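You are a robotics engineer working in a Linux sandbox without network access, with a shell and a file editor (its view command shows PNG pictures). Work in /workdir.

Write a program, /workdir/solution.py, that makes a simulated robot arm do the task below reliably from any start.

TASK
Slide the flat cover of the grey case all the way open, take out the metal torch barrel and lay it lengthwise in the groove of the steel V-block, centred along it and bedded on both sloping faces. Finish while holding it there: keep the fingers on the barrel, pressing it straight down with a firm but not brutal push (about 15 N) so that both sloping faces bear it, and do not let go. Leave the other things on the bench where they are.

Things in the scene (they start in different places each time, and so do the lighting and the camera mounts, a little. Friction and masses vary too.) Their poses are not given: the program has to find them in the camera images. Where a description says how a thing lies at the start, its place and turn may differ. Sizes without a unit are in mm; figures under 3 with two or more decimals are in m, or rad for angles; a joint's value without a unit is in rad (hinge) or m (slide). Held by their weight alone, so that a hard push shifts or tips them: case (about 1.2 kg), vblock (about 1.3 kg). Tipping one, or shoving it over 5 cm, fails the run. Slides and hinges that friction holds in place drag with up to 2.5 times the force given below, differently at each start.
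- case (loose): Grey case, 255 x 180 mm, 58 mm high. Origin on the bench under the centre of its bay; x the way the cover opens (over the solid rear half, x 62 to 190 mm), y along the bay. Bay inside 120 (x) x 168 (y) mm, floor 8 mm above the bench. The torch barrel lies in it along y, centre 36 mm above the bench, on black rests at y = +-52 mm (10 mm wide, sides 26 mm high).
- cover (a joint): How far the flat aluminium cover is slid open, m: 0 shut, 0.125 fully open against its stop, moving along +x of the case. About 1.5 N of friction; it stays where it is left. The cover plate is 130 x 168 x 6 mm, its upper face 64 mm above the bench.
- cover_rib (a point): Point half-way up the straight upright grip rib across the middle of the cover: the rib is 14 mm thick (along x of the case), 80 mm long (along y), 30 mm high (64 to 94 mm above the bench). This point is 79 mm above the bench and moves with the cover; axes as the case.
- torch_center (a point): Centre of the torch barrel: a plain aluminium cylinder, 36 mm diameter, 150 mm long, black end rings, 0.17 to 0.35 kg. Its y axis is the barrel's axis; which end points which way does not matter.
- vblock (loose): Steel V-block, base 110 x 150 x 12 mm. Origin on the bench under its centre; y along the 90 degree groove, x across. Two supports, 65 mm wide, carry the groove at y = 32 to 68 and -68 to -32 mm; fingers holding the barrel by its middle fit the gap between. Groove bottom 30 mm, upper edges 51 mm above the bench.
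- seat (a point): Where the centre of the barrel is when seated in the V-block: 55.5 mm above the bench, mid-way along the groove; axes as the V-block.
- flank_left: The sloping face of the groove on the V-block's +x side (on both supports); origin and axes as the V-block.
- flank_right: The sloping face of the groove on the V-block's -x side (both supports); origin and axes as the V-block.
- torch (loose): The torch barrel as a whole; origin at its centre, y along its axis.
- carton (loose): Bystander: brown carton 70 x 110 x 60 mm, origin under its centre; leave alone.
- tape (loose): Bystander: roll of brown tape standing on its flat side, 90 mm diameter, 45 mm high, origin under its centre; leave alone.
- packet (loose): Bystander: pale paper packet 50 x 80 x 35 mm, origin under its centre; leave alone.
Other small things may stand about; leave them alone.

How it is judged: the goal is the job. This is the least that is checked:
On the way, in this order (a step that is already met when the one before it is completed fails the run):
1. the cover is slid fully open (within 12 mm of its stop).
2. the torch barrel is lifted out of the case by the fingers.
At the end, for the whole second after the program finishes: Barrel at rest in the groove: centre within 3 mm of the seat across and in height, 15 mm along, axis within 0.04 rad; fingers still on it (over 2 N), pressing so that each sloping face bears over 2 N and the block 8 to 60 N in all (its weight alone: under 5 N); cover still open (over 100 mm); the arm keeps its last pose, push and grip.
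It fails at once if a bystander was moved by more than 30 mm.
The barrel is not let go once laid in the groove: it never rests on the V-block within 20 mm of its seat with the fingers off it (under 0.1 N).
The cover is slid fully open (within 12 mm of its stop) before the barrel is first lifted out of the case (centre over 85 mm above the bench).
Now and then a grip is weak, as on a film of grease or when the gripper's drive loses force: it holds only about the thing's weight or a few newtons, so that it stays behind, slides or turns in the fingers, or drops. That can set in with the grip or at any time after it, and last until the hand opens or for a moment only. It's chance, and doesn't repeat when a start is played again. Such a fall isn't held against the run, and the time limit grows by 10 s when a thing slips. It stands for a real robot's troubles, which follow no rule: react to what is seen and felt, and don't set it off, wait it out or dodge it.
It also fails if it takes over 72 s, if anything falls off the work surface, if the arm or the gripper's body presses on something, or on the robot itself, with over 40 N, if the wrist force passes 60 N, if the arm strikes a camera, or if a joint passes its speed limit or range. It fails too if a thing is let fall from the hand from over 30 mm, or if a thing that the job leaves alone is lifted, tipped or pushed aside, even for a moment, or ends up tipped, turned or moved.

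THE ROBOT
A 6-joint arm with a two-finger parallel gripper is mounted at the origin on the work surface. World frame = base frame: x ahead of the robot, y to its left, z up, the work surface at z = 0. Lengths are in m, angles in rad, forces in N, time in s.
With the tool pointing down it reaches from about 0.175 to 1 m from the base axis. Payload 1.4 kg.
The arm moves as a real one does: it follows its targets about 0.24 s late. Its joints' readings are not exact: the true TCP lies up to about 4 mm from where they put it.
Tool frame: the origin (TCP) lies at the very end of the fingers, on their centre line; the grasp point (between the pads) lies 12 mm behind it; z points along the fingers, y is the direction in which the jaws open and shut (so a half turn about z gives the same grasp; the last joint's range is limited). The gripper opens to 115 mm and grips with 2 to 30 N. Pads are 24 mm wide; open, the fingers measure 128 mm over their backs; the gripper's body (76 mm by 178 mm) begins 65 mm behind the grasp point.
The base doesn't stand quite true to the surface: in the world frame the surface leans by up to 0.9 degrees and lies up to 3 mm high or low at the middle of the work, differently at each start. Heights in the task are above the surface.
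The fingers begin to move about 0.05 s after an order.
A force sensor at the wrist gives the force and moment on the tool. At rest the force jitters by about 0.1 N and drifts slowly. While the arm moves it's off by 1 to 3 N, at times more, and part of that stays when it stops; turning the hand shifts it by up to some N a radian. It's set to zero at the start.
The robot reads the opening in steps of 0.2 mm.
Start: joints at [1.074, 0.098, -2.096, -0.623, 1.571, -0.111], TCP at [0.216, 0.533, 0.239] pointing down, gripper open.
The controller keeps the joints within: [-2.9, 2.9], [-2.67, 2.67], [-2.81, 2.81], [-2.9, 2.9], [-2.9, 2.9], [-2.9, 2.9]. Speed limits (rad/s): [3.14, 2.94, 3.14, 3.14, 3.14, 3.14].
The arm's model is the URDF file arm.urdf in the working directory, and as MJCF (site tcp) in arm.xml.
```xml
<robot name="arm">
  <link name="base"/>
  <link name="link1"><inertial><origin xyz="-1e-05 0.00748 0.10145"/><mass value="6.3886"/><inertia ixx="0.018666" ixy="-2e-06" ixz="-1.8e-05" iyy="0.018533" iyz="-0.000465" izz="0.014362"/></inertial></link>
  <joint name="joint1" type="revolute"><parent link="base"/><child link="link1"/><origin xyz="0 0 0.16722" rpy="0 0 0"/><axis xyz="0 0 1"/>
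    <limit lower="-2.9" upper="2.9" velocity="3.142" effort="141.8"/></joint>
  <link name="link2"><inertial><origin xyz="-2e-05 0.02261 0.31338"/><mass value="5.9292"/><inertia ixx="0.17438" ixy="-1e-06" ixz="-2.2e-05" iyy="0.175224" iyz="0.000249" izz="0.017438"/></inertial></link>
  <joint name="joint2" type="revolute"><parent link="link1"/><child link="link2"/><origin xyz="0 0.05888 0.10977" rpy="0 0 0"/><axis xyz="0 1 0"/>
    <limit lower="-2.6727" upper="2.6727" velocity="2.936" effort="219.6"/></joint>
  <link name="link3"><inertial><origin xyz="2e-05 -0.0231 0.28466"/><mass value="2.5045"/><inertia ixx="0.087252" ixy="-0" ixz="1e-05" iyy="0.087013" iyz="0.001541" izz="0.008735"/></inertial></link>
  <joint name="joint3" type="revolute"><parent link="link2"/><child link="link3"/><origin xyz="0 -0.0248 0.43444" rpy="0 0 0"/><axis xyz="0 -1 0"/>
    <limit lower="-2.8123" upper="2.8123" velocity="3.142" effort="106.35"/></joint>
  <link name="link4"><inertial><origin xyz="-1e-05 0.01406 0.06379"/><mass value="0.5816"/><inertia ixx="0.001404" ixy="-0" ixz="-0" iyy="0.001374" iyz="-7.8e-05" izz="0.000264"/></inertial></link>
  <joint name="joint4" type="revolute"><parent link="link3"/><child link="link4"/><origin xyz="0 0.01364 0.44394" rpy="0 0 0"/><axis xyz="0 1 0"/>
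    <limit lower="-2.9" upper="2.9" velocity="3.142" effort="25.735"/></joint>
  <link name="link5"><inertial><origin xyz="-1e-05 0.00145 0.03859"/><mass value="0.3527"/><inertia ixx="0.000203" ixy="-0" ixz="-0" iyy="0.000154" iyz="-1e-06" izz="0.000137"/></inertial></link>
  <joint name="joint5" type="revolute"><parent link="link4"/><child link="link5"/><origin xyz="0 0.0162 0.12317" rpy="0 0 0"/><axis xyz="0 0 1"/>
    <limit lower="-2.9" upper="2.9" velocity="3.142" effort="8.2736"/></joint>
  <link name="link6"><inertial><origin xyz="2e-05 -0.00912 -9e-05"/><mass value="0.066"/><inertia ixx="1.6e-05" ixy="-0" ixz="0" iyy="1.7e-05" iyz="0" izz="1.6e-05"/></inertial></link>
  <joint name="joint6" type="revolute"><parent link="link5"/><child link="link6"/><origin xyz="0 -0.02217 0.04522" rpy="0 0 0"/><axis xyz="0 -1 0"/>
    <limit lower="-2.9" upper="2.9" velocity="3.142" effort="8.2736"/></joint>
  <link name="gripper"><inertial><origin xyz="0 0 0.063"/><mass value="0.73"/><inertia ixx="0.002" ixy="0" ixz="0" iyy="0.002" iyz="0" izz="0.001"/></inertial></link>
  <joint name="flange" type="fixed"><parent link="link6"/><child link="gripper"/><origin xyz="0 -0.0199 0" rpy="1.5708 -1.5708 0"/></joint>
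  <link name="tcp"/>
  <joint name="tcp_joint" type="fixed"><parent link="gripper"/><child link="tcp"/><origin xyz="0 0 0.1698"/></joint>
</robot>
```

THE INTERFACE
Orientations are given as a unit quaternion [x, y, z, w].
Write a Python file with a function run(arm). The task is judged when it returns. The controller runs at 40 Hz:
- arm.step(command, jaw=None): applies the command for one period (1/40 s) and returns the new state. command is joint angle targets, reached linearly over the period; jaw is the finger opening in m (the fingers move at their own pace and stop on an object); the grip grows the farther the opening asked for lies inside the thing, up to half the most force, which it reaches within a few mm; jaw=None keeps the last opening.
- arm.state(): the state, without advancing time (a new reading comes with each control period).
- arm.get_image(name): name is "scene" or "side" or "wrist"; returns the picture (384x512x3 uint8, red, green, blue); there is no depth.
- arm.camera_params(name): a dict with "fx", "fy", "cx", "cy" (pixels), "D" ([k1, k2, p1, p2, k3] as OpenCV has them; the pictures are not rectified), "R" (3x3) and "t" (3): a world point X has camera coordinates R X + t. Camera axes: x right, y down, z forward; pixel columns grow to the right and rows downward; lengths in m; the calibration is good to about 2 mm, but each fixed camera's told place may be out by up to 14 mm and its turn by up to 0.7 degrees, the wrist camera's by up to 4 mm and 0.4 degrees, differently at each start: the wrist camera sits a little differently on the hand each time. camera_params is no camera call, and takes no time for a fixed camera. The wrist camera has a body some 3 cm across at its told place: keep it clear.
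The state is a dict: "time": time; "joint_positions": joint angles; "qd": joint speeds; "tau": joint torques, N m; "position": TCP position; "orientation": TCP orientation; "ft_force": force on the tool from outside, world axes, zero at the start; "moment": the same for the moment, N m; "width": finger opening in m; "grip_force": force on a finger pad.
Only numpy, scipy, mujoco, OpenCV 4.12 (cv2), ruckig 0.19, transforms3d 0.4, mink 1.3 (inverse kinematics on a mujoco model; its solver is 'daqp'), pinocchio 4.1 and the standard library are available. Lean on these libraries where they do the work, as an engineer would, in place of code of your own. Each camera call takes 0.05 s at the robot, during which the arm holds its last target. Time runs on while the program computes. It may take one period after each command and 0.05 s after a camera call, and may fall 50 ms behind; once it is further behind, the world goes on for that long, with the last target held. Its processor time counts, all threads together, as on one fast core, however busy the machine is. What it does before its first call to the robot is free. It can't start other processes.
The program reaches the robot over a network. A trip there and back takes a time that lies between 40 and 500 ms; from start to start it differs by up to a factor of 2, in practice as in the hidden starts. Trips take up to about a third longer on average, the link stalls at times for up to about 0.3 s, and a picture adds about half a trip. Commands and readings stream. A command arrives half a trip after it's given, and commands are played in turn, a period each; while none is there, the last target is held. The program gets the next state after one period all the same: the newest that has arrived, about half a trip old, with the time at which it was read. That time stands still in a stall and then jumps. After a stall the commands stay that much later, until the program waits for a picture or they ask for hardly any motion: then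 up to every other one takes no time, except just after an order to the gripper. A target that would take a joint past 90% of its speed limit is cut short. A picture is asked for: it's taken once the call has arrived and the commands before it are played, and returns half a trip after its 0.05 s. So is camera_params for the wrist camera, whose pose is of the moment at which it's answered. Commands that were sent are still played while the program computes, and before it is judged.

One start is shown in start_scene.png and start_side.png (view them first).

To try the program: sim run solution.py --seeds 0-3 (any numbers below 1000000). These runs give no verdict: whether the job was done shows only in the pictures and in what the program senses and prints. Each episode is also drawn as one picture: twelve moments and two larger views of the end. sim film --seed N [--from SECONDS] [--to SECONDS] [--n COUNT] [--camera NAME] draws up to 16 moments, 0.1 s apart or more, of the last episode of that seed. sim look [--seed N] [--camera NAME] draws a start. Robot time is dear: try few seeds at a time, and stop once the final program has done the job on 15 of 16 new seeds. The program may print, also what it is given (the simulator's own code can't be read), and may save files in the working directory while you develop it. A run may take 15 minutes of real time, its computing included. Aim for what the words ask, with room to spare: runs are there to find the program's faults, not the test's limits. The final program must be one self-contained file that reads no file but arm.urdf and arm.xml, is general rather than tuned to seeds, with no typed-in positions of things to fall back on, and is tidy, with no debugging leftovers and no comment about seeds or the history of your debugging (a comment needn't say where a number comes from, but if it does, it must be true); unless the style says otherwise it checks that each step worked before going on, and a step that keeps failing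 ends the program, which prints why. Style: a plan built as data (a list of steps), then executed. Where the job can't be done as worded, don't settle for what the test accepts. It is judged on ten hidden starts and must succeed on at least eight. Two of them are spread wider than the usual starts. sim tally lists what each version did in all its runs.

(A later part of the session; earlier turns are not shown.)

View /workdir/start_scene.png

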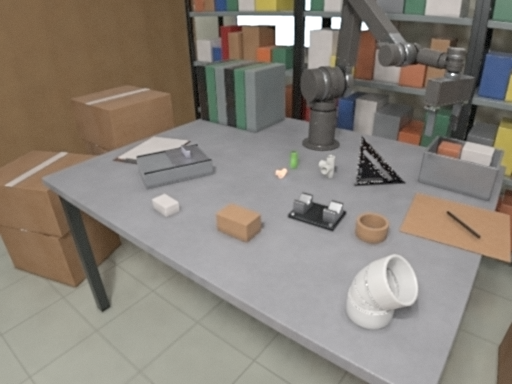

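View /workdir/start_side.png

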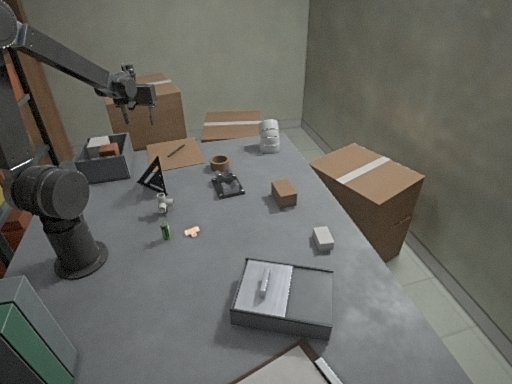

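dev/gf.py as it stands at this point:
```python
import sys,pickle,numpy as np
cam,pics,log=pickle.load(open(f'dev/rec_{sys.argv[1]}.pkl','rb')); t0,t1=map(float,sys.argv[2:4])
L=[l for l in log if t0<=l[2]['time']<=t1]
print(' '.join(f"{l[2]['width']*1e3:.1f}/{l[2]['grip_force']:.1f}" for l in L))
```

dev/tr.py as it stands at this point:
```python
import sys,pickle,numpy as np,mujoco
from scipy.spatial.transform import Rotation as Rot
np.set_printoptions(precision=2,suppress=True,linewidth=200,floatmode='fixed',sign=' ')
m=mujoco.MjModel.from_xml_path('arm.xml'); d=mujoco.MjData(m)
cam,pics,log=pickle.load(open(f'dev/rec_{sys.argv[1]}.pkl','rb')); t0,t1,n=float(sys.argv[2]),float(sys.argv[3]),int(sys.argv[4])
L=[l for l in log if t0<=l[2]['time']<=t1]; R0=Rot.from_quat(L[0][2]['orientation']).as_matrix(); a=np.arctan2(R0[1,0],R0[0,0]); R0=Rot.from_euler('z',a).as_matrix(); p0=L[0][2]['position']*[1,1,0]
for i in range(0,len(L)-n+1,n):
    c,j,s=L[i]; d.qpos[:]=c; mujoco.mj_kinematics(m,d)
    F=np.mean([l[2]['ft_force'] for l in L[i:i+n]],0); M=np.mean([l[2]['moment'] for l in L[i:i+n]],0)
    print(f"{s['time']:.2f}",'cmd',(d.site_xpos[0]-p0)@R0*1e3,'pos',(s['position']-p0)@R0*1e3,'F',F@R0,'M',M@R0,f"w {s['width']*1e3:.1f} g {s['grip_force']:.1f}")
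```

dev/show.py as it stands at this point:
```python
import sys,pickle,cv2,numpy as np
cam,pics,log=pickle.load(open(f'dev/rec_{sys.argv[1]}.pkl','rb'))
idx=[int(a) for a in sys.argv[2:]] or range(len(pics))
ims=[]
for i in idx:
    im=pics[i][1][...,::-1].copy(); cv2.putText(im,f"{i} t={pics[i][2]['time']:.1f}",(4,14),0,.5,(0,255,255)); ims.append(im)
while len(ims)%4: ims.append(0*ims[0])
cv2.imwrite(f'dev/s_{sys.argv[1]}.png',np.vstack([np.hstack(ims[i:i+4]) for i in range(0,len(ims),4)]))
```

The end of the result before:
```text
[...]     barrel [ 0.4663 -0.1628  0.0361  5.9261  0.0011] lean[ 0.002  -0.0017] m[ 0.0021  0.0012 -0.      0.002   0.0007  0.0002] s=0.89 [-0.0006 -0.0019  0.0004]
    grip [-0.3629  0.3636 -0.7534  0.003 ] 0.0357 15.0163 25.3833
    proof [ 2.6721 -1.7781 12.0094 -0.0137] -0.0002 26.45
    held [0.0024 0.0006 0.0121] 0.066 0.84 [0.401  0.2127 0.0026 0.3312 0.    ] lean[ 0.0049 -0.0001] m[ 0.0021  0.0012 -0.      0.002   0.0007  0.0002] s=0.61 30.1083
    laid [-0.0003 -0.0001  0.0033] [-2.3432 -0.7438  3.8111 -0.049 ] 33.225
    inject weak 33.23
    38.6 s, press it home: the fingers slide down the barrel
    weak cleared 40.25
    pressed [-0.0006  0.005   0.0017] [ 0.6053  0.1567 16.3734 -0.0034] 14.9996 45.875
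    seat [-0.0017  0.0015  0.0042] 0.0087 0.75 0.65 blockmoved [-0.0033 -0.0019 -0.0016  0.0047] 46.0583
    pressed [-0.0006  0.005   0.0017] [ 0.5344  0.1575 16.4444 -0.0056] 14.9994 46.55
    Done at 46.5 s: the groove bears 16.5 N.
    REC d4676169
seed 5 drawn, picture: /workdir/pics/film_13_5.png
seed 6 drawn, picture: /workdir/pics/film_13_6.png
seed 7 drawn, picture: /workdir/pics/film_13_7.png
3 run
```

```bash
cd /workdir; python dev/gf.py ffb256c5 37.2 41.2; python dev/gf.py bb51d70b 39.3 43.2;python dev/gf.py bb51d70b 51 55.2; python dev/gf.py d4676169 39.4 43.4; echo; python dev/tr.py bb51d70b 25.4 27 3;echo;  python dev/tr.py ffb256c5 24 25.2 3; echo; python dev/tr.py bb51d70b 34 58.3 12; python dev/show.py bb51d70b
```

View /workdir/dev/s_bb51d70b.png

```text
35.9/2.0 35.9/2.0 35.9/2.0 35.9/2.0 35.9/2.0 35.9/2.0 35.9/2.0 35.9/2.0 35.9/2.0 35.9/1.3 36.1/1.3 36.1/1.3 36.2/1.4 36.2/1.3 36.2/1.2 36.4/1.3 36.4/1.3 36.6/1.3 36.6/1.3 36.8/1.3 36.8/1.3 37.0/1.2 37.1/1.3 37.1/1.1 37.5/1.3 37.7/1.4 37.9/1.3 38.2/1.3 38.4/1.2 38.6/1.2 39.0/1.3 39.2/1.3 39.5/1.3 39.7/1.2 40.3/1.3 40.4/1.3 40.6/1.3 41.0/1.3 41.4/1.2 41.7/1.3 41.9/1.2 42.3/1.3 42.6/1.3 42.8/1.3 43.0/1.2 43.4/1.2 43.7/1.3 44.1/1.3 44.3/1.2 44.7/1.3 45.0/1.3 45.2/1.2 45.6/1.3 45.9/1.3 46.1/1.3 46.5/1.3 46.8/1.3 47.0/1.3 47.4/1.3 47.6/1.3 47.9/1.2 48.3/1.0 48.5/0.8 48.9/0.9 49.2/0.9 49.4/0.8 49.6/0.8 50.1/0.9 50.3/0.9 50.7/0.9 51.1/0.9 51.2/0.9 51.6/0.9 51.8/0.9 52.2/0.9 52.5/0.9 52.7/0.9 52.9/0.9 52.9/0.8 52.9/0.9 53.1/0.8 53.1/0.8 53.1/0.8 53.1/0.8 53.1/0.0 53.1/0.0 53.1/0.0 53.1/0.0 52.9/0.0 52.7/0.0 52.5/0.0 52.3/0.0 52.0/0.0 51.8/0.0 51.6/0.0 51.1/0.0 50.5/0.0 50.1/0.0 49.6/0.0 48.9/0.0 48.3/0.0 47.8/0.0 47.2/0.0 46.7/0.0 46.3/0.0 45.9/0.0 45.2/0.0 44.7/0.0 44.1/0.0 43.7/0.0 42.6/0.0 41.4/0.0 38.6/3.2 35.7/15.0 35.7/15.0 35.7/15.0 35.7/15.0 35.7/15.0 35.7/15.0 35.7/15.0 35.7/15.0 35.7/15.0 35.7/15.0 35.7/15.0 35.7/15.0 35.7/15.0 35.7/15.0 35.7/15.0 35.7/15.0 35.7/15.0 35.7/15.0 35.7/15.0 35.7/15.0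 35.7/15.0 35.7/15.0 35.7/15.0 35.7/15.0 35.7/15.0 35.7/15.0 35.7/15.0 35.7/15.0 35.7/15.0 35.7/15.0 35.7/15.0 35.7/15.0 35.7/15.0 35.7/15.0 35.7/15.0 35.7/15.0 35.7/15.0 35.7/15.0
35.9/2.0 35.9/1.9 35.9/2.0 35.9/2.0 35.9/1.9 35.9/2.0 35.9/2.0 35.9/2.0 35.9/2.0 35.9/2.0 35.9/2.0 35.9/2.0 35.9/2.0 35.9/2.0 35.9/2.0 35.9/2.0 35.9/2.0 35.9/2.0 35.9/2.0 35.9/2.0 35.9/1.5 36.1/1.2 36.1/1.2 36.1/1.2 36.2/1.2 36.2/1.2 36.4/1.2 36.4/1.2 36.6/1.3 36.8/1.2 37.0/1.3 37.1/1.2 37.3/1.2 37.5/1.3 37.7/1.2 37.9/1.3 38.1/1.2 38.2/1.1 38.6/1.1 38.8/1.0 39.0/1.0 39.3/0.9 39.5/0.9 39.7/0.8 40.1/0.8 40.4/0.8 40.8/0.8 41.0/0.8 41.4/0.8 41.7/0.8 41.9/0.8 42.3/0.8 42.6/0.8 42.8/0.8 43.2/0.8 43.4/0.8 43.7/0.8 44.1/0.8 44.3/0.8 44.3/0.8 44.3/0.8 44.3/0.8 45.6/0.8 45.8/0.9 45.9/1.2 45.9/1.4 46.1/1.0 46.3/1.2 46.3/1.4 46.3/1.2 46.5/1.2 46.7/1.2 46.8/1.1 47.2/1.0 47.4/1.0 47.8/1.0 47.9/1.0 48.3/1.1 48.5/1.0 48.7/0.8 49.0/0.8 49.2/0.8 49.6/0.8 49.8/0.8 50.1/0.8 50.5/0.8 50.7/0.8 51.1/0.8 51.4/0.8 51.6/0.8 52.0/0.8 52.2/0.8 52.5/0.7 52.7/0.7 52.7/0.7 52.9/0.7 52.9/0.7 52.9/0.7 52.9/0.7 52.9/0.7 52.9/0.7 52.9/0.7 52.9/0.7 52.9/0.7 52.9/0.7 52.9/0.7 52.9/0.7 52.9/0.0 52.9/0.0 52.7/0.0 52.5/0.2 52.0/0.2 51.6/0.2 51.1/0.2 50.5/0.2 50.1/0.0 49.8/0.0 49.6/0.0 49.4/0.0 49.0/0.0 48.9/0.0 48.3/0.0 48.1/0.0 47.6/0.0 47.0/0.0 46.7/0.0 46.1/0.0 45.6/0.0 45.2/0.0 44.7/0.0 44.3/0.0 43.7/0.0 42.8/0.0 40.6/1.7 37.7/1.4 35.7/15.0 35.7/15.0 35.7/15.0 35.7/15.0 35.7/15.0 35.7/15.0 35.7/15.0 35.7/15.0 35.7/15.0 35.7/15.0 35.7/15.0 35.7/15.0 35.7/15.0 35.7/15.0 35.7/15.0 35.7/15.0 35.7/15.0 35.7/15.0 35.7/15.0 35.7/15.0 35.7/15.0 35.7/15.0
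35.7/15.0 35.7/15.0 35.7/15.0 35.7/15.0 35.7/15.0 35.7/15.0 35.7/15.0 35.7/15.0 35.7/15.0 35.7/15.0 35.7/15.0 35.7/15.0 35.7/15.0 35.7/15.0 35.7/15.0 35.7/15.0 35.7/15.0 35.7/15.0 35.7/15.0 35.7/15.0 35.7/15.0 35.7/15.0 35.7/15.0 35.7/15.0 35.7/15.0 35.7/15.0 35.7/15.0 35.7/15.0 35.7/15.0 35.9/5.7 36.1/1.2 36.1/1.3 36.2/1.2 36.2/1.2 36.4/1.3 36.4/1.2 36.6/1.3 36.8/1.2 37.0/1.2 37.1/1.2 37.3/1.1 37.5/1.1 37.9/1.1 38.1/1.1 38.2/1.0 38.6/1.0 38.8/1.0 39.2/0.9 39.3/0.8 39.7/0.8 39.9/0.8 40.3/0.8 40.6/0.8 40.8/0.8 41.2/0.8 41.4/0.7 41.7/0.8 42.1/0.8 42.5/0.8 42.6/0.8 43.0/0.8 43.2/0.8 43.6/0.8 43.9/0.8 44.1/0.8 44.3/0.7 44.8/0.8 45.0/0.8 45.4/0.8 45.8/0.8 45.9/0.8 46.3/0.8 46.5/0.8 46.8/0.8 47.2/0.8 47.4/0.8 47.8/0.8 47.9/0.8 48.3/0.8 48.5/0.8 48.9/0.8 49.0/0.8 49.4/0.8 49.6/0.8 50.0/0.8 50.1/0.8 50.5/0.8 50.9/0.8 51.1/0.8 51.4/0.8 51.6/0.8 51.8/0.8 52.0/0.7 52.2/0.7 52.3/0.7 52.3/0.7 52.5/0.7 52.5/0.7 52.5/0.7 52.5/0.7 52.5/0.7 52.5/0.7 52.5/0.7 52.5/0.7 52.5/0.7 52.5/0.7 52.5/0.7 52.5/0.7 52.5/0.7 52.5/0.7 52.2/0.7 52.0/0.7 51.4/0.8 51.1/1.1 50.5/1.2 50.0/1.2 49.4/1.1 48.9/1.1 48.5/1.1 47.9/1.1 47.4/1.1 47.0/1.1 46.5/1.1 46.1/1.1 45.8/1.2 45.4/1.1 45.0/1.0 44.7/1.0 44.5/1.0 44.1/0.9 43.7/0.9 43.4/0.8 43.0/0.8 42.8/0.7 42.5/0.8 42.1/0.9 41.2/2.1 39.0/1.7 36.2/1.3 35.7/15.0 35.7/15.0 35.7/15.0 35.7/15.0 35.7/15.0 35.7/15.0 35.7/15.0 35.7/15.0 35.7/15.0 35.7/15.0 35.7/15.0 35.7/15.0 35.7/15.0 35.7/15.0 35.7/15.0 35.7/15.0 35.7/15.0 35.7/15.0 35.7/15.0 35.7/15.0 35.7/15.0 35.7/15.0 35.7/15.0 35.7/15.0 35.7/15.0 35.7/15.0 35.7/15.0 35.7/15.0 35.7/15.0 35.7/15.0
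35.9/1.9 35.9/1.9 35.9/1.9 35.9/1.9 35.9/1.9 35.9/1.9 35.9/1.9 35.9/1.9 35.9/1.9 35.9/1.9 35.9/1.9 35.9/1.9 35.9/1.9 35.9/1.9 35.9/1.9 35.9/1.9 35.9/1.9 35.9/1.5 36.1/1.4 36.1/1.5 36.1/1.6 36.2/1.4 36.2/1.5 36.4/1.4 36.4/1.5 36.6/1.4 36.6/1.3 36.8/1.3 37.0/1.3 37.0/1.3 37.1/1.2 37.3/1.3 37.5/1.3 37.9/1.2 38.1/1.3 38.2/1.3 38.6/1.3 38.8/1.5 39.2/1.3 39.3/1.2 39.7/1.2 40.1/1.2 40.4/1.1 40.6/1.2 40.8/1.1 41.2/1.0 41.5/1.0 41.9/1.0 42.1/0.9 42.3/0.9 42.6/0.8 42.8/0.8 43.2/0.7 43.6/0.7 43.7/0.7 44.1/0.6 44.5/0.6 44.7/0.6 45.0/0.7 45.4/0.7 45.6/0.6 45.9/0.6 46.1/0.6 46.5/0.6 46.8/0.7 47.0/0.6 47.4/0.6 47.8/0.7 48.1/0.7 48.3/0.6 48.7/0.6 49.0/0.7 49.2/0.6 49.4/0.6 49.8/0.6 50.1/0.6 50.3/0.6 50.7/0.6 51.1/0.6 51.4/0.7 51.6/0.6 52.0/0.6 52.2/0.6 52.5/0.7 52.5/0.6 52.7/0.6 52.7/0.7 52.9/0.6 52.9/0.6 52.9/0.6 52.9/0.6 52.9/0.6 52.9/0.6 52.9/0.6 52.9/0.6 53.1/0.6 53.1/0.6 53.1/0.0 53.1/0.0 52.9/0.0 52.5/0.0 52.5/0.0 52.0/0.0 51.4/0.0 51.1/0.0 50.7/0.0 50.5/0.0 50.1/0.0 50.0/0.0 49.4/0.0 49.0/0.0 48.5/0.0 47.9/0.0 47.4/0.0 47.0/0.0 46.7/0.0 45.9/0.0 45.6/0.0 45.0/0.0 44.5/0.0 43.9/0.0 43.4/0.0 43.0/0.0 42.5/0.0 40.6/4.1 37.9/2.9 35.7/15.1 35.7/15.0 35.7/15.0 35.7/15.0 35.7/15.0 35.7/15.0 35.7/15.0 35.7/15.0 35.7/15.0 35.7/15.0 35.7/15.0 35.7/15.0 35.7/15.0 35.7/15.0 35.7/15.0 35.7/15.0 35.7/15.0 35.7/15.0 35.7/15.0 35.7/15.0 35.7/15.0 35.7/15.0 35.7/15.0 35.7/15.0 35.7/15.0 35.7/15.0 35.7/15.0 35.7/15.0 35.7/15.0 35.7/15.0 35.7/15.0 35.7/15.0 35.7/15.0 35.7/15.0 35.7/15.0 35.7/15.0 35.7/15.0 35.7/15.0 35.7/15.0 35.7/15.0 35.7/15.0 35.7/15.0

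25.41 cmd [ 0.02 -0.20 33.29] pos [  0.00   0.00  33.65] F [ 0.22 -0.18  0.48] M [-0.02 -0.02  0.01] w 54.0 g 0.0
25.48 cmd [ 0.02 -0.20 33.29] pos [ 0.00 -0.05 33.53] F [ 0.33 -0.13  0.40] M [-0.02 -0.02  0.01] w 53.4 g 0.0
25.56 cmd [ 0.02 -0.20 33.29] pos [ 0.00 -0.08 33.46] F [ 0.30 -0.15  0.34] M [-0.01 -0.02  0.01] w 45.4 g 0.0
25.63 cmd [ 0.02 -0.20 33.29] pos [ 0.00 -0.12 33.40] F [ 0.26 -0.36 -0.55] M [-0.05 -0.02  0.01] w 35.7 g 15.0
25.71 cmd [ 0.01 -0.80 32.87] pos [ 0.01 -0.10 33.38] F [ 0.27 -0.17  0.55] M [-0.03 -0.02  0.01] w 35.7 g 15.0
25.78 cmd [-0.00 -1.36 32.48] pos [ 0.00 -0.10 33.38] F [ 0.25 -0.55  0.81] M [-0.11 -0.02  0.01] w 35.7 g 15.0
25.86 cmd [-0.01 -1.93 32.08] pos [ 0.00 -0.06 33.36] F [ 0.30 -0.98  1.40] M [-0.20 -0.02  0.01] w 35.7 g 15.0
25.93 cmd [-0.02 -2.50 31.69] pos [  0.01   0.03  33.35] F [ 0.32 -0.76  2.41] M [-0.14 -0.02  0.01] w 35.7 g 15.0
26.01 cmd [-0.03 -3.04 31.31] pos [  0.01   0.01  33.31] F [ 0.33  0.01  2.88] M [ 0.03 -0.03  0.01] w 35.7 g 15.0
26.01 cmd [-0.04 -3.21 31.20] pos [  0.01   0.01  33.31] F [ 0.37  0.26  2.58] M [ 0.09 -0.04  0.01] w 35.7 g 15.0
26.16 cmd [-0.04 -3.37 31.09] pos [-0.01 -1.14 32.51] F [ 0.52  0.98  1.69] M [ 0.19 -0.04  0.02] w 35.7 g 15.0
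26.23 cmd [-0.04 -3.83 30.76] pos [-0.02 -1.98 31.96] F [ 0.67  1.05  1.86] M [ 0.19 -0.04  0.01] w 35.7 g 15.0
26.31 cmd [-0.03 -3.20 31.16] pos [-0.03 -2.49 31.63] F [ 0.59  1.52  2.16] M [ 0.31 -0.05  0.02] w 35.7 g 15.0
26.38 cmd [-0.02 -2.02 31.93] pos [-0.03 -2.54 31.60] F [ 0.53  1.83  2.52] M [ 0.36 -0.05  0.03] w 35.7 g 15.0
26.46 cmd [-0.02 -1.98 31.96] pos [-0.03 -2.61 31.53] F [ 0.58  1.95  2.64] M [ 0.38 -0.04  0.02] w 35.7 g 15.0
26.53 cmd [-0.02 -1.98 31.96] pos [-0.03 -2.61 31.53] F [ 0.53  0.96  1.23] M [ 0.16 -0.03  0.02] w 35.7 g 15.0
26.61 cmd [-0.02 -1.98 31.96] pos [-0.04 -3.50 30.85] F [ 0.25 -0.12  0.19] M [-0.01 -0.02  0.01] w 41.0 g 0.0
26.68 cmd [-0.02 -1.98 31.96] pos [-0.04 -3.76 30.65] F [ 0.34 -0.07  0.20] M [-0.01 -0.02  0.01] w 50.3 g 0.0
26.76 cmd [-0.02 -1.98 31.96] pos [-0.04 -3.70 30.67] F [ 0.31 -0.05  0.33] M [-0.01 -0.03  0.01] w 53.3 g 0.0
26.83 cmd [-0.01 -1.36 32.42] pos [-0.03 -3.37 30.81] F [ 0.38 -0.24  0.27] M [-0.02 -0.02  0.01] w 53.8 g 0.0
26.90 cmd [ 0.02 -0.23 33.26] pos [-0.03 -2.95 31.06] F [ 0.34 -0.26  0.14] M [-0.02 -0.03  0.02] w 54.0 g 0.0

24.02 cmd [-0.01 -0.03 18.68] pos [  0.00   0.00  18.87] F [ 0.80  0.51  0.02] M [ 0.04 -0.07 -0.04] w 46.5 g 0.0
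24.09 cmd [-0.01 -0.03 18.68] pos [ 0.00 -0.08 18.76] F [ 1.37  1.07 -1.39] M [ 0.19 -0.14 -0.04] w 35.7 g 10.2
24.17 cmd [-0.28 -0.62 18.13] pos [ 0.00 -0.02 18.74] F [ 0.69 -0.00  0.58] M [-0.05 -0.05 -0.04] w 35.7 g 15.0
24.24 cmd [-0.55 -1.21 17.58] pos [ 0.00 -0.02 18.74] F [ 0.61 -0.22  0.50] M [-0.10 -0.04 -0.04] w 35.7 g 15.0
24.32 cmd [-0.82 -1.81 17.03] pos [  0.01   0.00  18.73] F [ 0.40 -0.59  0.55] M [-0.15 -0.01 -0.03] w 35.7 g 15.0
24.39 cmd [-1.10 -2.42 16.47] pos [  0.07   0.13  18.73] F [ 0.20 -0.81  2.09] M [-0.22  0.02 -0.03] w 35.7 g 15.0
24.47 cmd [-1.38 -3.01 15.93] pos [  0.07   0.12  18.69] F [ 0.82 -0.09  3.47] M [-0.07 -0.08 -0.03] w 35.7 g 15.0
24.54 cmd [-1.61 -3.52 15.46] pos [  0.06   0.08  18.68] F [ 1.76  1.46  4.39] M [ 0.24 -0.23 -0.03] w 35.7 g 15.0
24.62 cmd [-1.79 -3.94 15.07] pos [  0.05   0.01  18.63] F [ 2.23  2.25  5.38] M [ 0.37 -0.33 -0.02] w 35.7 g 15.0
24.68 cmd [-1.93 -4.28 14.75] pos [-0.04 -0.38 18.32] F [ 2.37  2.17  5.50] M [ 0.34 -0.38 -0.02] w 35.7 g 15.0
24.76 cmd [-2.06 -4.60 14.44] pos [-0.19 -0.99 17.82] F [ 2.53  2.02  5.72] M [ 0.30 -0.41 -0.03] w 35.7 g 15.0
24.84 cmd [-2.12 -4.80 14.25] pos [-0.37 -1.60 17.28] F [ 2.85  2.01  5.79] M [ 0.29 -0.44 -0.03] w 35.7 g 15.0
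24.91 cmd [-1.37 -3.40 15.58] pos [-0.49 -1.98 16.93] F [ 2.71  2.05  5.79] M [ 0.28 -0.44 -0.03] w 35.7 g 15.0
24.99 cmd [-0.39 -1.56 17.31] pos [-0.63 -2.39 16.55] F [ 2.69  1.78  5.79] M [ 0.27 -0.43 -0.03] w 35.7 g 15.0
25.06 cmd [-0.32 -1.43 17.44] pos [-0.67 -2.54 16.42] F [ 2.11  1.70  5.99] M [ 0.25 -0.34 -0.03] w 35.7 g 15.0
25.14 cmd [-0.32 -1.43 17.44] pos [-0.68 -2.54 16.34] F [ 1.14  0.88  4.41] M [ 0.05 -0.13 -0.06] w 35.7 g 15.0

34.00 cmd [  0.03   0.04  52.72] pos [  0.00   0.00  54.06] F [ 0.62 -0.06 -2.28] M [-0.01 -0.03  0.02] w 35.7 g 15.0
34.30 cmd [  0.03   0.04  51.22] pos [-0.02 -0.07 52.56] F [ 0.21 -0.51 -1.25] M [-0.11 -0.03 -0.03] w 35.7 g 15.0
34.60 cmd [-0.11 -0.32 49.93] pos [  0.06   0.16  51.42] F [-0.00 -2.51  4.54] M [-0.45  0.02  0.00] w 35.7 g 15.0
34.90 cmd [-0.56 -1.67 48.88] pos [  0.15   0.41  50.64] F [ 0.92  1.13  3.04] M [ 0.26 -0.11  0.02] w 35.9 g 1.9
35.20 cmd [-0.81 -2.36 48.27] pos [-0.26 -0.60 49.60] F [ 0.79  2.59  2.37] M [ 0.52 -0.11  0.02] w 35.9 g 2.0
35.50 cmd [-1.01 -2.75 47.86] pos [-0.78 -2.13 48.41] F [ 1.01  2.68  2.22] M [ 0.52 -0.14  0.02] w 35.9 g 2.0
35.80 cmd [-1.19 -3.12 47.47] pos [-1.06 -2.69 47.89] F [ 0.92  2.62  2.38] M [ 0.53 -0.11  0.02] w 35.9 g 2.0
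36.10 cmd [-1.37 -3.50 47.07] pos [-1.22 -3.11 47.47] F [ 0.89  2.56  2.44] M [ 0.52 -0.12  0.03] w 35.9 g 2.0
36.40 cmd [-1.57 -3.89 46.66] pos [-1.38 -3.52 47.05] F [ 1.06  2.60  2.36] M [ 0.52 -0.13  0.03] w 35.9 g 2.0
36.70 cmd [-1.74 -4.27 46.27] pos [-1.56 -3.91 46.64] F [ 1.10  2.69  2.36] M [ 0.52 -0.13  0.02] w 35.9 g 2.0
37.00 cmd [-1.90 -4.63 45.88] pos [-1.74 -4.28 46.25] F [ 1.16  2.71  2.40] M [ 0.52 -0.13  0.02] w 35.9 g 2.0
37.30 cmd [-2.06 -4.98 45.51] pos [-1.91 -4.64 45.87] F [ 1.24  2.76  2.25] M [ 0.53 -0.13  0.03] w 35.9 g 2.0
37.60 cmd [-2.20 -5.32 45.14] pos [-2.06 -5.00 45.49] F [ 1.21  2.70  2.38] M [ 0.52 -0.13  0.04] w 35.9 g 2.1
37.90 cmd [-2.35 -5.68 44.77] pos [-2.21 -5.35 45.12] F [ 1.20  2.75  2.43] M [ 0.53 -0.13  0.03] w 35.9 g 2.1
38.20 cmd [-2.50 -6.01 44.40] pos [-2.36 -5.70 44.75] F [ 1.22  2.77  2.41] M [ 0.53 -0.13  0.03] w 35.9 g 2.1
38.50 cmd [-2.65 -6.35 44.04] pos [-2.51 -6.03 44.38] F [ 1.12  2.65  2.58] M [ 0.51 -0.12  0.03] w 35.9 g 2.1
38.80 cmd [-2.52 -4.86 45.29] pos [-2.61 -6.27 44.13] F [ 1.28  1.52  2.82] M [ 0.30 -0.16  0.03] w 35.9 g 2.1
39.10 cmd [-2.52 -1.82 47.65] pos [-2.80 -6.36 43.84] F [ 0.77 -2.70 -0.47] M [-0.41 -0.08  0.04] w 35.9 g 2.1
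39.40 cmd [-2.52 -1.56 47.86] pos [-2.85 -3.01 46.62] F [ 0.54 -2.78 -1.06] M [-0.41 -0.02  0.03] w 35.9 g 1.9
39.70 cmd [-2.52 -1.53 47.87] pos [-2.62 -1.97 47.54] F [ 0.31 -2.88 -0.54] M [-0.43  0.03  0.03] w 35.9 g 2.0
40.00 cmd [-2.52  0.27 48.61] pos [-2.57 -1.12 48.08] F [ 0.22 -2.81  0.00] M [-0.43  0.03  0.02] w 36.6 g 1.3
40.30 cmd [-2.52  2.09 49.36] pos [-2.55  0.49 48.71] F [ 0.34 -2.24 -0.44] M [-0.30 -0.00  0.02] w 39.0 g 1.0
40.60 cmd [-2.52  3.91 50.12] pos [-2.48  2.36 49.48] F [ 0.47 -1.99 -0.55] M [-0.27 -0.04  0.02] w 42.6 g 0.8
40.90 cmd [-2.52  5.74 50.87] pos [-2.48  4.00 50.18] F [ 0.58 -2.69 -0.46] M [-0.41 -0.05  0.03] w 45.9 g 1.2
41.20 cmd [-2.52  6.44 51.16] pos [-2.49  5.40 50.74] F [ 0.60 -1.88 -0.55] M [-0.29 -0.03  0.02] w 47.9 g 1.0
41.50 cmd [-2.52  5.45 51.16] pos [-2.46  6.44 51.20] F [ 0.71 -1.79 -0.54] M [-0.26 -0.05  0.03] w 51.4 g 0.8
41.80 cmd [-2.52  3.02 51.16] pos [-2.53  6.32 51.42] F [ 0.62 -1.19 -0.43] M [-0.16 -0.04  0.02] w 52.9 g 0.7
42.10 cmd [-2.52  0.59 51.16] pos [-2.95  4.08 51.52] F [ 0.46 -0.42  0.05] M [-0.03 -0.03  0.02] w 51.6 g 0.2
42.40 cmd [-2.52 -1.56 51.16] pos [-2.60  1.23 51.26] F [ 0.62 -0.48 -0.12] M [-0.07 -0.05  0.02] w 47.0 g 0.0
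42.70 cmd [-2.52 -1.59 51.16] pos [-2.58 -1.35 51.02] F [ 0.52  0.95 -1.91] M [ 0.16 -0.02  0.01] w 35.7 g 15.0
43.00 cmd [-2.52 -4.56 51.02] pos [-2.49 -1.52 51.20] F [ 0.48  2.28 -0.49] M [ 0.41 -0.03  0.01] w 35.7 g 15.0
43.30 cmd [-2.70 -4.89 50.31] pos [-2.39 -3.40 51.66] F [ 0.59  2.84  1.32] M [ 0.47 -0.05  0.01] w 35.7 g 15.0
43.59 cmd [-2.92 -5.25 49.92] pos [-2.49 -4.18 51.34] F [ 0.30  1.75  3.49] M [ 0.29 -0.01  0.02] w 35.7 g 15.0
43.90 cmd [-3.10 -5.61 49.60] pos [-2.61 -4.56 50.85] F [-0.02  0.73  6.75] M [ 0.12  0.05  0.01] w 35.7 g 15.0
44.20 cmd [-3.45 -6.37 48.94] pos [-2.60 -4.56 50.81] F [ 0.48  2.07  6.66] M [ 0.39 -0.05  0.00] w 35.7 g 15.0
44.50 cmd [-3.71 -6.88 48.45] pos [-2.60 -4.55 50.70] F [ 0.86  3.54  6.66] M [ 0.65 -0.11  0.01] w 35.7 g 15.0
44.80 cmd [-3.87 -7.10 48.16] pos [-2.67 -4.78 50.41] F [ 1.03  3.60  6.68] M [ 0.65 -0.13  0.01] w 35.7 g 15.0
45.10 cmd [-4.01 -7.29 47.88] pos [-2.79 -5.12 50.03] F [ 0.96  3.73  6.70] M [ 0.67 -0.12  0.01] w 35.7 g 15.0
45.40 cmd [-4.15 -7.47 47.62] pos [-2.86 -5.33 49.75] F [ 0.86  3.72  6.83] M [ 0.66 -0.12  0.02] w 35.7 g 15.0
45.70 cmd [-4.31 -7.65 47.35] pos [-2.92 -5.53 49.48] F [ 0.89  3.72  6.83] M [ 0.66 -0.12  0.02] w 35.7 g 15.0
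46.00 cmd [-4.46 -7.82 47.08] pos [-2.99 -5.73 49.21] F [ 0.92  3.66  6.75] M [ 0.66 -0.12  0.02] w 35.7 g 15.0
46.30 cmd [-4.61 -8.01 46.81] pos [-3.06 -5.92 48.94] F [ 0.96  3.54  6.78] M [ 0.65 -0.12  0.03] w 35.7 g 15.0
46.60 cmd [-4.76 -8.21 46.53] pos [-3.13 -6.14 48.65] F [ 1.02  3.49  6.67] M [ 0.65 -0.13  0.03] w 35.7 g 15.0
46.90 cmd [-4.90 -8.43 46.24] pos [-3.20 -6.36 48.37] F [ 1.12  3.51  6.59] M [ 0.65 -0.13  0.03] w 35.7 g 15.0
47.20 cmd [-5.04 -8.63 45.96] pos [-3.27 -6.58 48.09] F [ 1.31  3.50  6.46] M [ 0.64 -0.17  0.03] w 35.7 g 15.0
47.50 cmd [-5.15 -8.83 45.69] pos [-3.38 -6.79 47.80] F [ 1.43  3.49  6.61] M [ 0.64 -0.18  0.03] w 35.7 g 15.0
47.80 cmd [-5.24 -9.03 45.42] pos [-3.50 -6.99 47.53] F [ 1.41  3.60  6.71] M [ 0.64 -0.17  0.03] w 35.7 g 15.0
48.10 cmd [-5.34 -9.20 45.17] pos [-3.60 -7.18 47.26] F [ 1.32  3.41  6.85] M [ 0.63 -0.16  0.03] w 35.7 g 15.0
48.40 cmd [-5.45 -9.41 44.89] pos [-3.70 -7.36 47.00] F [ 1.11  3.36  6.81] M [ 0.63 -0.16  0.03] w 35.7 g 15.0
48.70 cmd [-5.58 -9.64 44.60] pos [-3.81 -7.57 46.72] F [ 1.21  3.35  6.71] M [ 0.63 -0.17  0.03] w 35.7 g 15.0
49.00 cmd [-5.71 -9.87 44.31] pos [-3.94 -7.80 46.42] F [ 1.23  3.34  6.67] M [ 0.62 -0.18  0.03] w 35.7 g 15.0
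49.30 cmd [ -5.83 -10.09  44.02] pos [-4.06 -8.02 46.14] F [ 1.29  3.38  6.59] M [ 0.63 -0.18  0.03] w 35.7 g 15.0
49.60 cmd [ -5.94 -10.31  43.74] pos [-4.18 -8.24 45.85] F [ 1.29  3.34  6.55] M [ 0.63 -0.18  0.03] w 35.7 g 15.0
49.90 cmd [ -6.05 -10.53  43.46] pos [-4.30 -8.46 45.57] F [ 1.23  3.35  6.45] M [ 0.63 -0.17  0.03] w 35.7 g 15.0
50.20 cmd [ -6.17 -10.75  43.17] pos [-4.41 -8.68 45.28] F [ 1.13  3.38  6.48] M [ 0.63 -0.17  0.03] w 35.7 g 15.0
50.50 cmd [-4.47 -8.78 45.15] pos [-4.52 -8.90 45.00] F [ 0.66  2.93  6.41] M [ 0.53 -0.08  0.02] w 35.7 g 15.0
50.80 cmd [-4.47 -6.31 47.08] pos [-4.56 -8.95 44.74] F [ 0.18  0.37  1.05] M [ 0.09 -0.02  0.00] w 35.7 g 15.0
51.10 cmd [-4.47 -4.27 48.66] pos [-4.50 -8.53 45.27] F [ 0.29 -2.48 -1.37] M [-0.41 -0.05 -0.00] w 35.7 g 15.0
51.40 cmd [-4.47 -4.27 48.66] pos [-4.35 -4.95 48.20] F [ 0.47 -2.55 -1.10] M [-0.41 -0.07  0.00] w 35.7 g 15.0
51.70 cmd [-4.47 -3.51 48.90] pos [-4.48 -4.48 48.50] F [ 0.19 -2.72 -0.18] M [-0.43 -0.02  0.01] w 35.7 g 15.0
52.00 cmd [-4.47 -1.69 49.47] pos [-4.48 -3.18 49.12] F [-0.01 -2.18 -0.38] M [-0.34  0.00  0.01] w 37.3 g 1.1
52.30 cmd [-4.47  0.14 50.04] pos [-4.44 -1.25 49.93] F [ 0.48 -1.75 -0.55] M [-0.27 -0.03  0.01] w 40.6 g 0.8
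52.60 cmd [-4.48  1.96 50.61] pos [-4.40  0.54 50.63] F [ 0.41 -1.83 -0.41] M [-0.27 -0.04  0.01] w 44.1 g 0.8
52.90 cmd [-4.48  3.72 51.16] pos [-4.48  2.10 50.71] F [ 0.30 -1.91 -0.62] M [-0.27 -0.04  0.02] w 47.8 g 0.8
53.20 cmd [-4.48  3.73 51.16] pos [-4.48  3.54 51.13] F [ 0.34 -1.75 -0.56] M [-0.25 -0.04  0.01] w 51.1 g 0.8
53.50 cmd [-4.48  1.73 51.16] pos [-4.50  3.62 51.13] F [ 0.55 -1.76 -0.26] M [-0.24 -0.05  0.02] w 52.5 g 0.7
53.80 cmd [-4.47 -0.71 51.16] pos [-5.13  1.32 50.38] F [ 0.08 -2.39 -0.29] M [-0.38  0.04 -0.00] w 51.4 g 0.8
54.10 cmd [-4.47 -3.14 51.16] pos [-4.70 -0.94 51.04] F [-0.17 -2.00 -0.32] M [-0.33  0.05 -0.00] w 45.8 g 1.2
54.40 cmd [-4.47 -4.27 51.16] pos [-4.39 -3.22 51.19] F [ 0.45 -1.06 -1.93] M [-0.16 -0.04  0.01] w 41.2 g 2.1
54.70 cmd [-4.46 -7.07 51.16] pos [-4.42 -4.07 51.19] F [ 0.67  0.23 -2.35] M [ 0.05 -0.03  0.02] w 35.7 g 15.0
55.00 cmd [-4.46 -7.27 50.02] pos [-4.39 -6.24 51.45] F [ 0.48  1.34 -1.09] M [ 0.25  0.01  0.01] w 35.7 g 15.0
55.30 cmd [-4.55 -7.47 48.84] pos [-4.20 -6.11 51.31] F [ 0.66  2.52  1.64] M [ 0.46 -0.04  0.02] w 35.7 g 15.0
55.60 cmd [-4.77 -7.87 48.43] pos [-4.38 -6.74 49.53] F [ 0.71  1.43  5.83] M [ 0.22 -0.04  0.05] w 35.7 g 15.0
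55.90 cmd [-5.02 -8.47 47.89] pos [-4.38 -6.74 49.52] F [ 0.67  1.38  7.77] M [ 0.21 -0.04  0.05] w 35.7 g 15.0
56.13 cmd [-5.23 -8.97 47.44] pos [-4.37 -6.73 49.51] F [ 0.76  1.64  9.42] M [ 0.25 -0.05  0.05] w 35.7 g 15.0
56.50 cmd [-5.36 -9.22 47.18] pos [-4.37 -6.71 49.50] F [  0.69   1.67  10.78] M [ 0.25 -0.05  0.06] w 35.7 g 15.0
56.80 cmd [-5.46 -9.34 47.02] pos [-4.37 -6.71 49.49] F [  0.61   1.42  11.82] M [ 0.20 -0.03  0.05] w 35.7 g 15.0
57.10 cmd [-5.53 -9.39 46.92] pos [-4.36 -6.70 49.48] F [  0.47   1.02  12.70] M [ 0.13 -0.01  0.05] w 35.7 g 15.0
57.40 cmd [-5.60 -9.41 46.86] pos [-4.36 -6.69 49.47] F [  0.31   0.74  13.31] M [ 0.07  0.02  0.04] w 35.7 g 15.0
57.70 cmd [-5.65 -9.41 46.82] pos [-4.36 -6.69 49.47] F [  0.21   0.49  13.84] M [ 0.02  0.03  0.04] w 35.7 g 15.0
```

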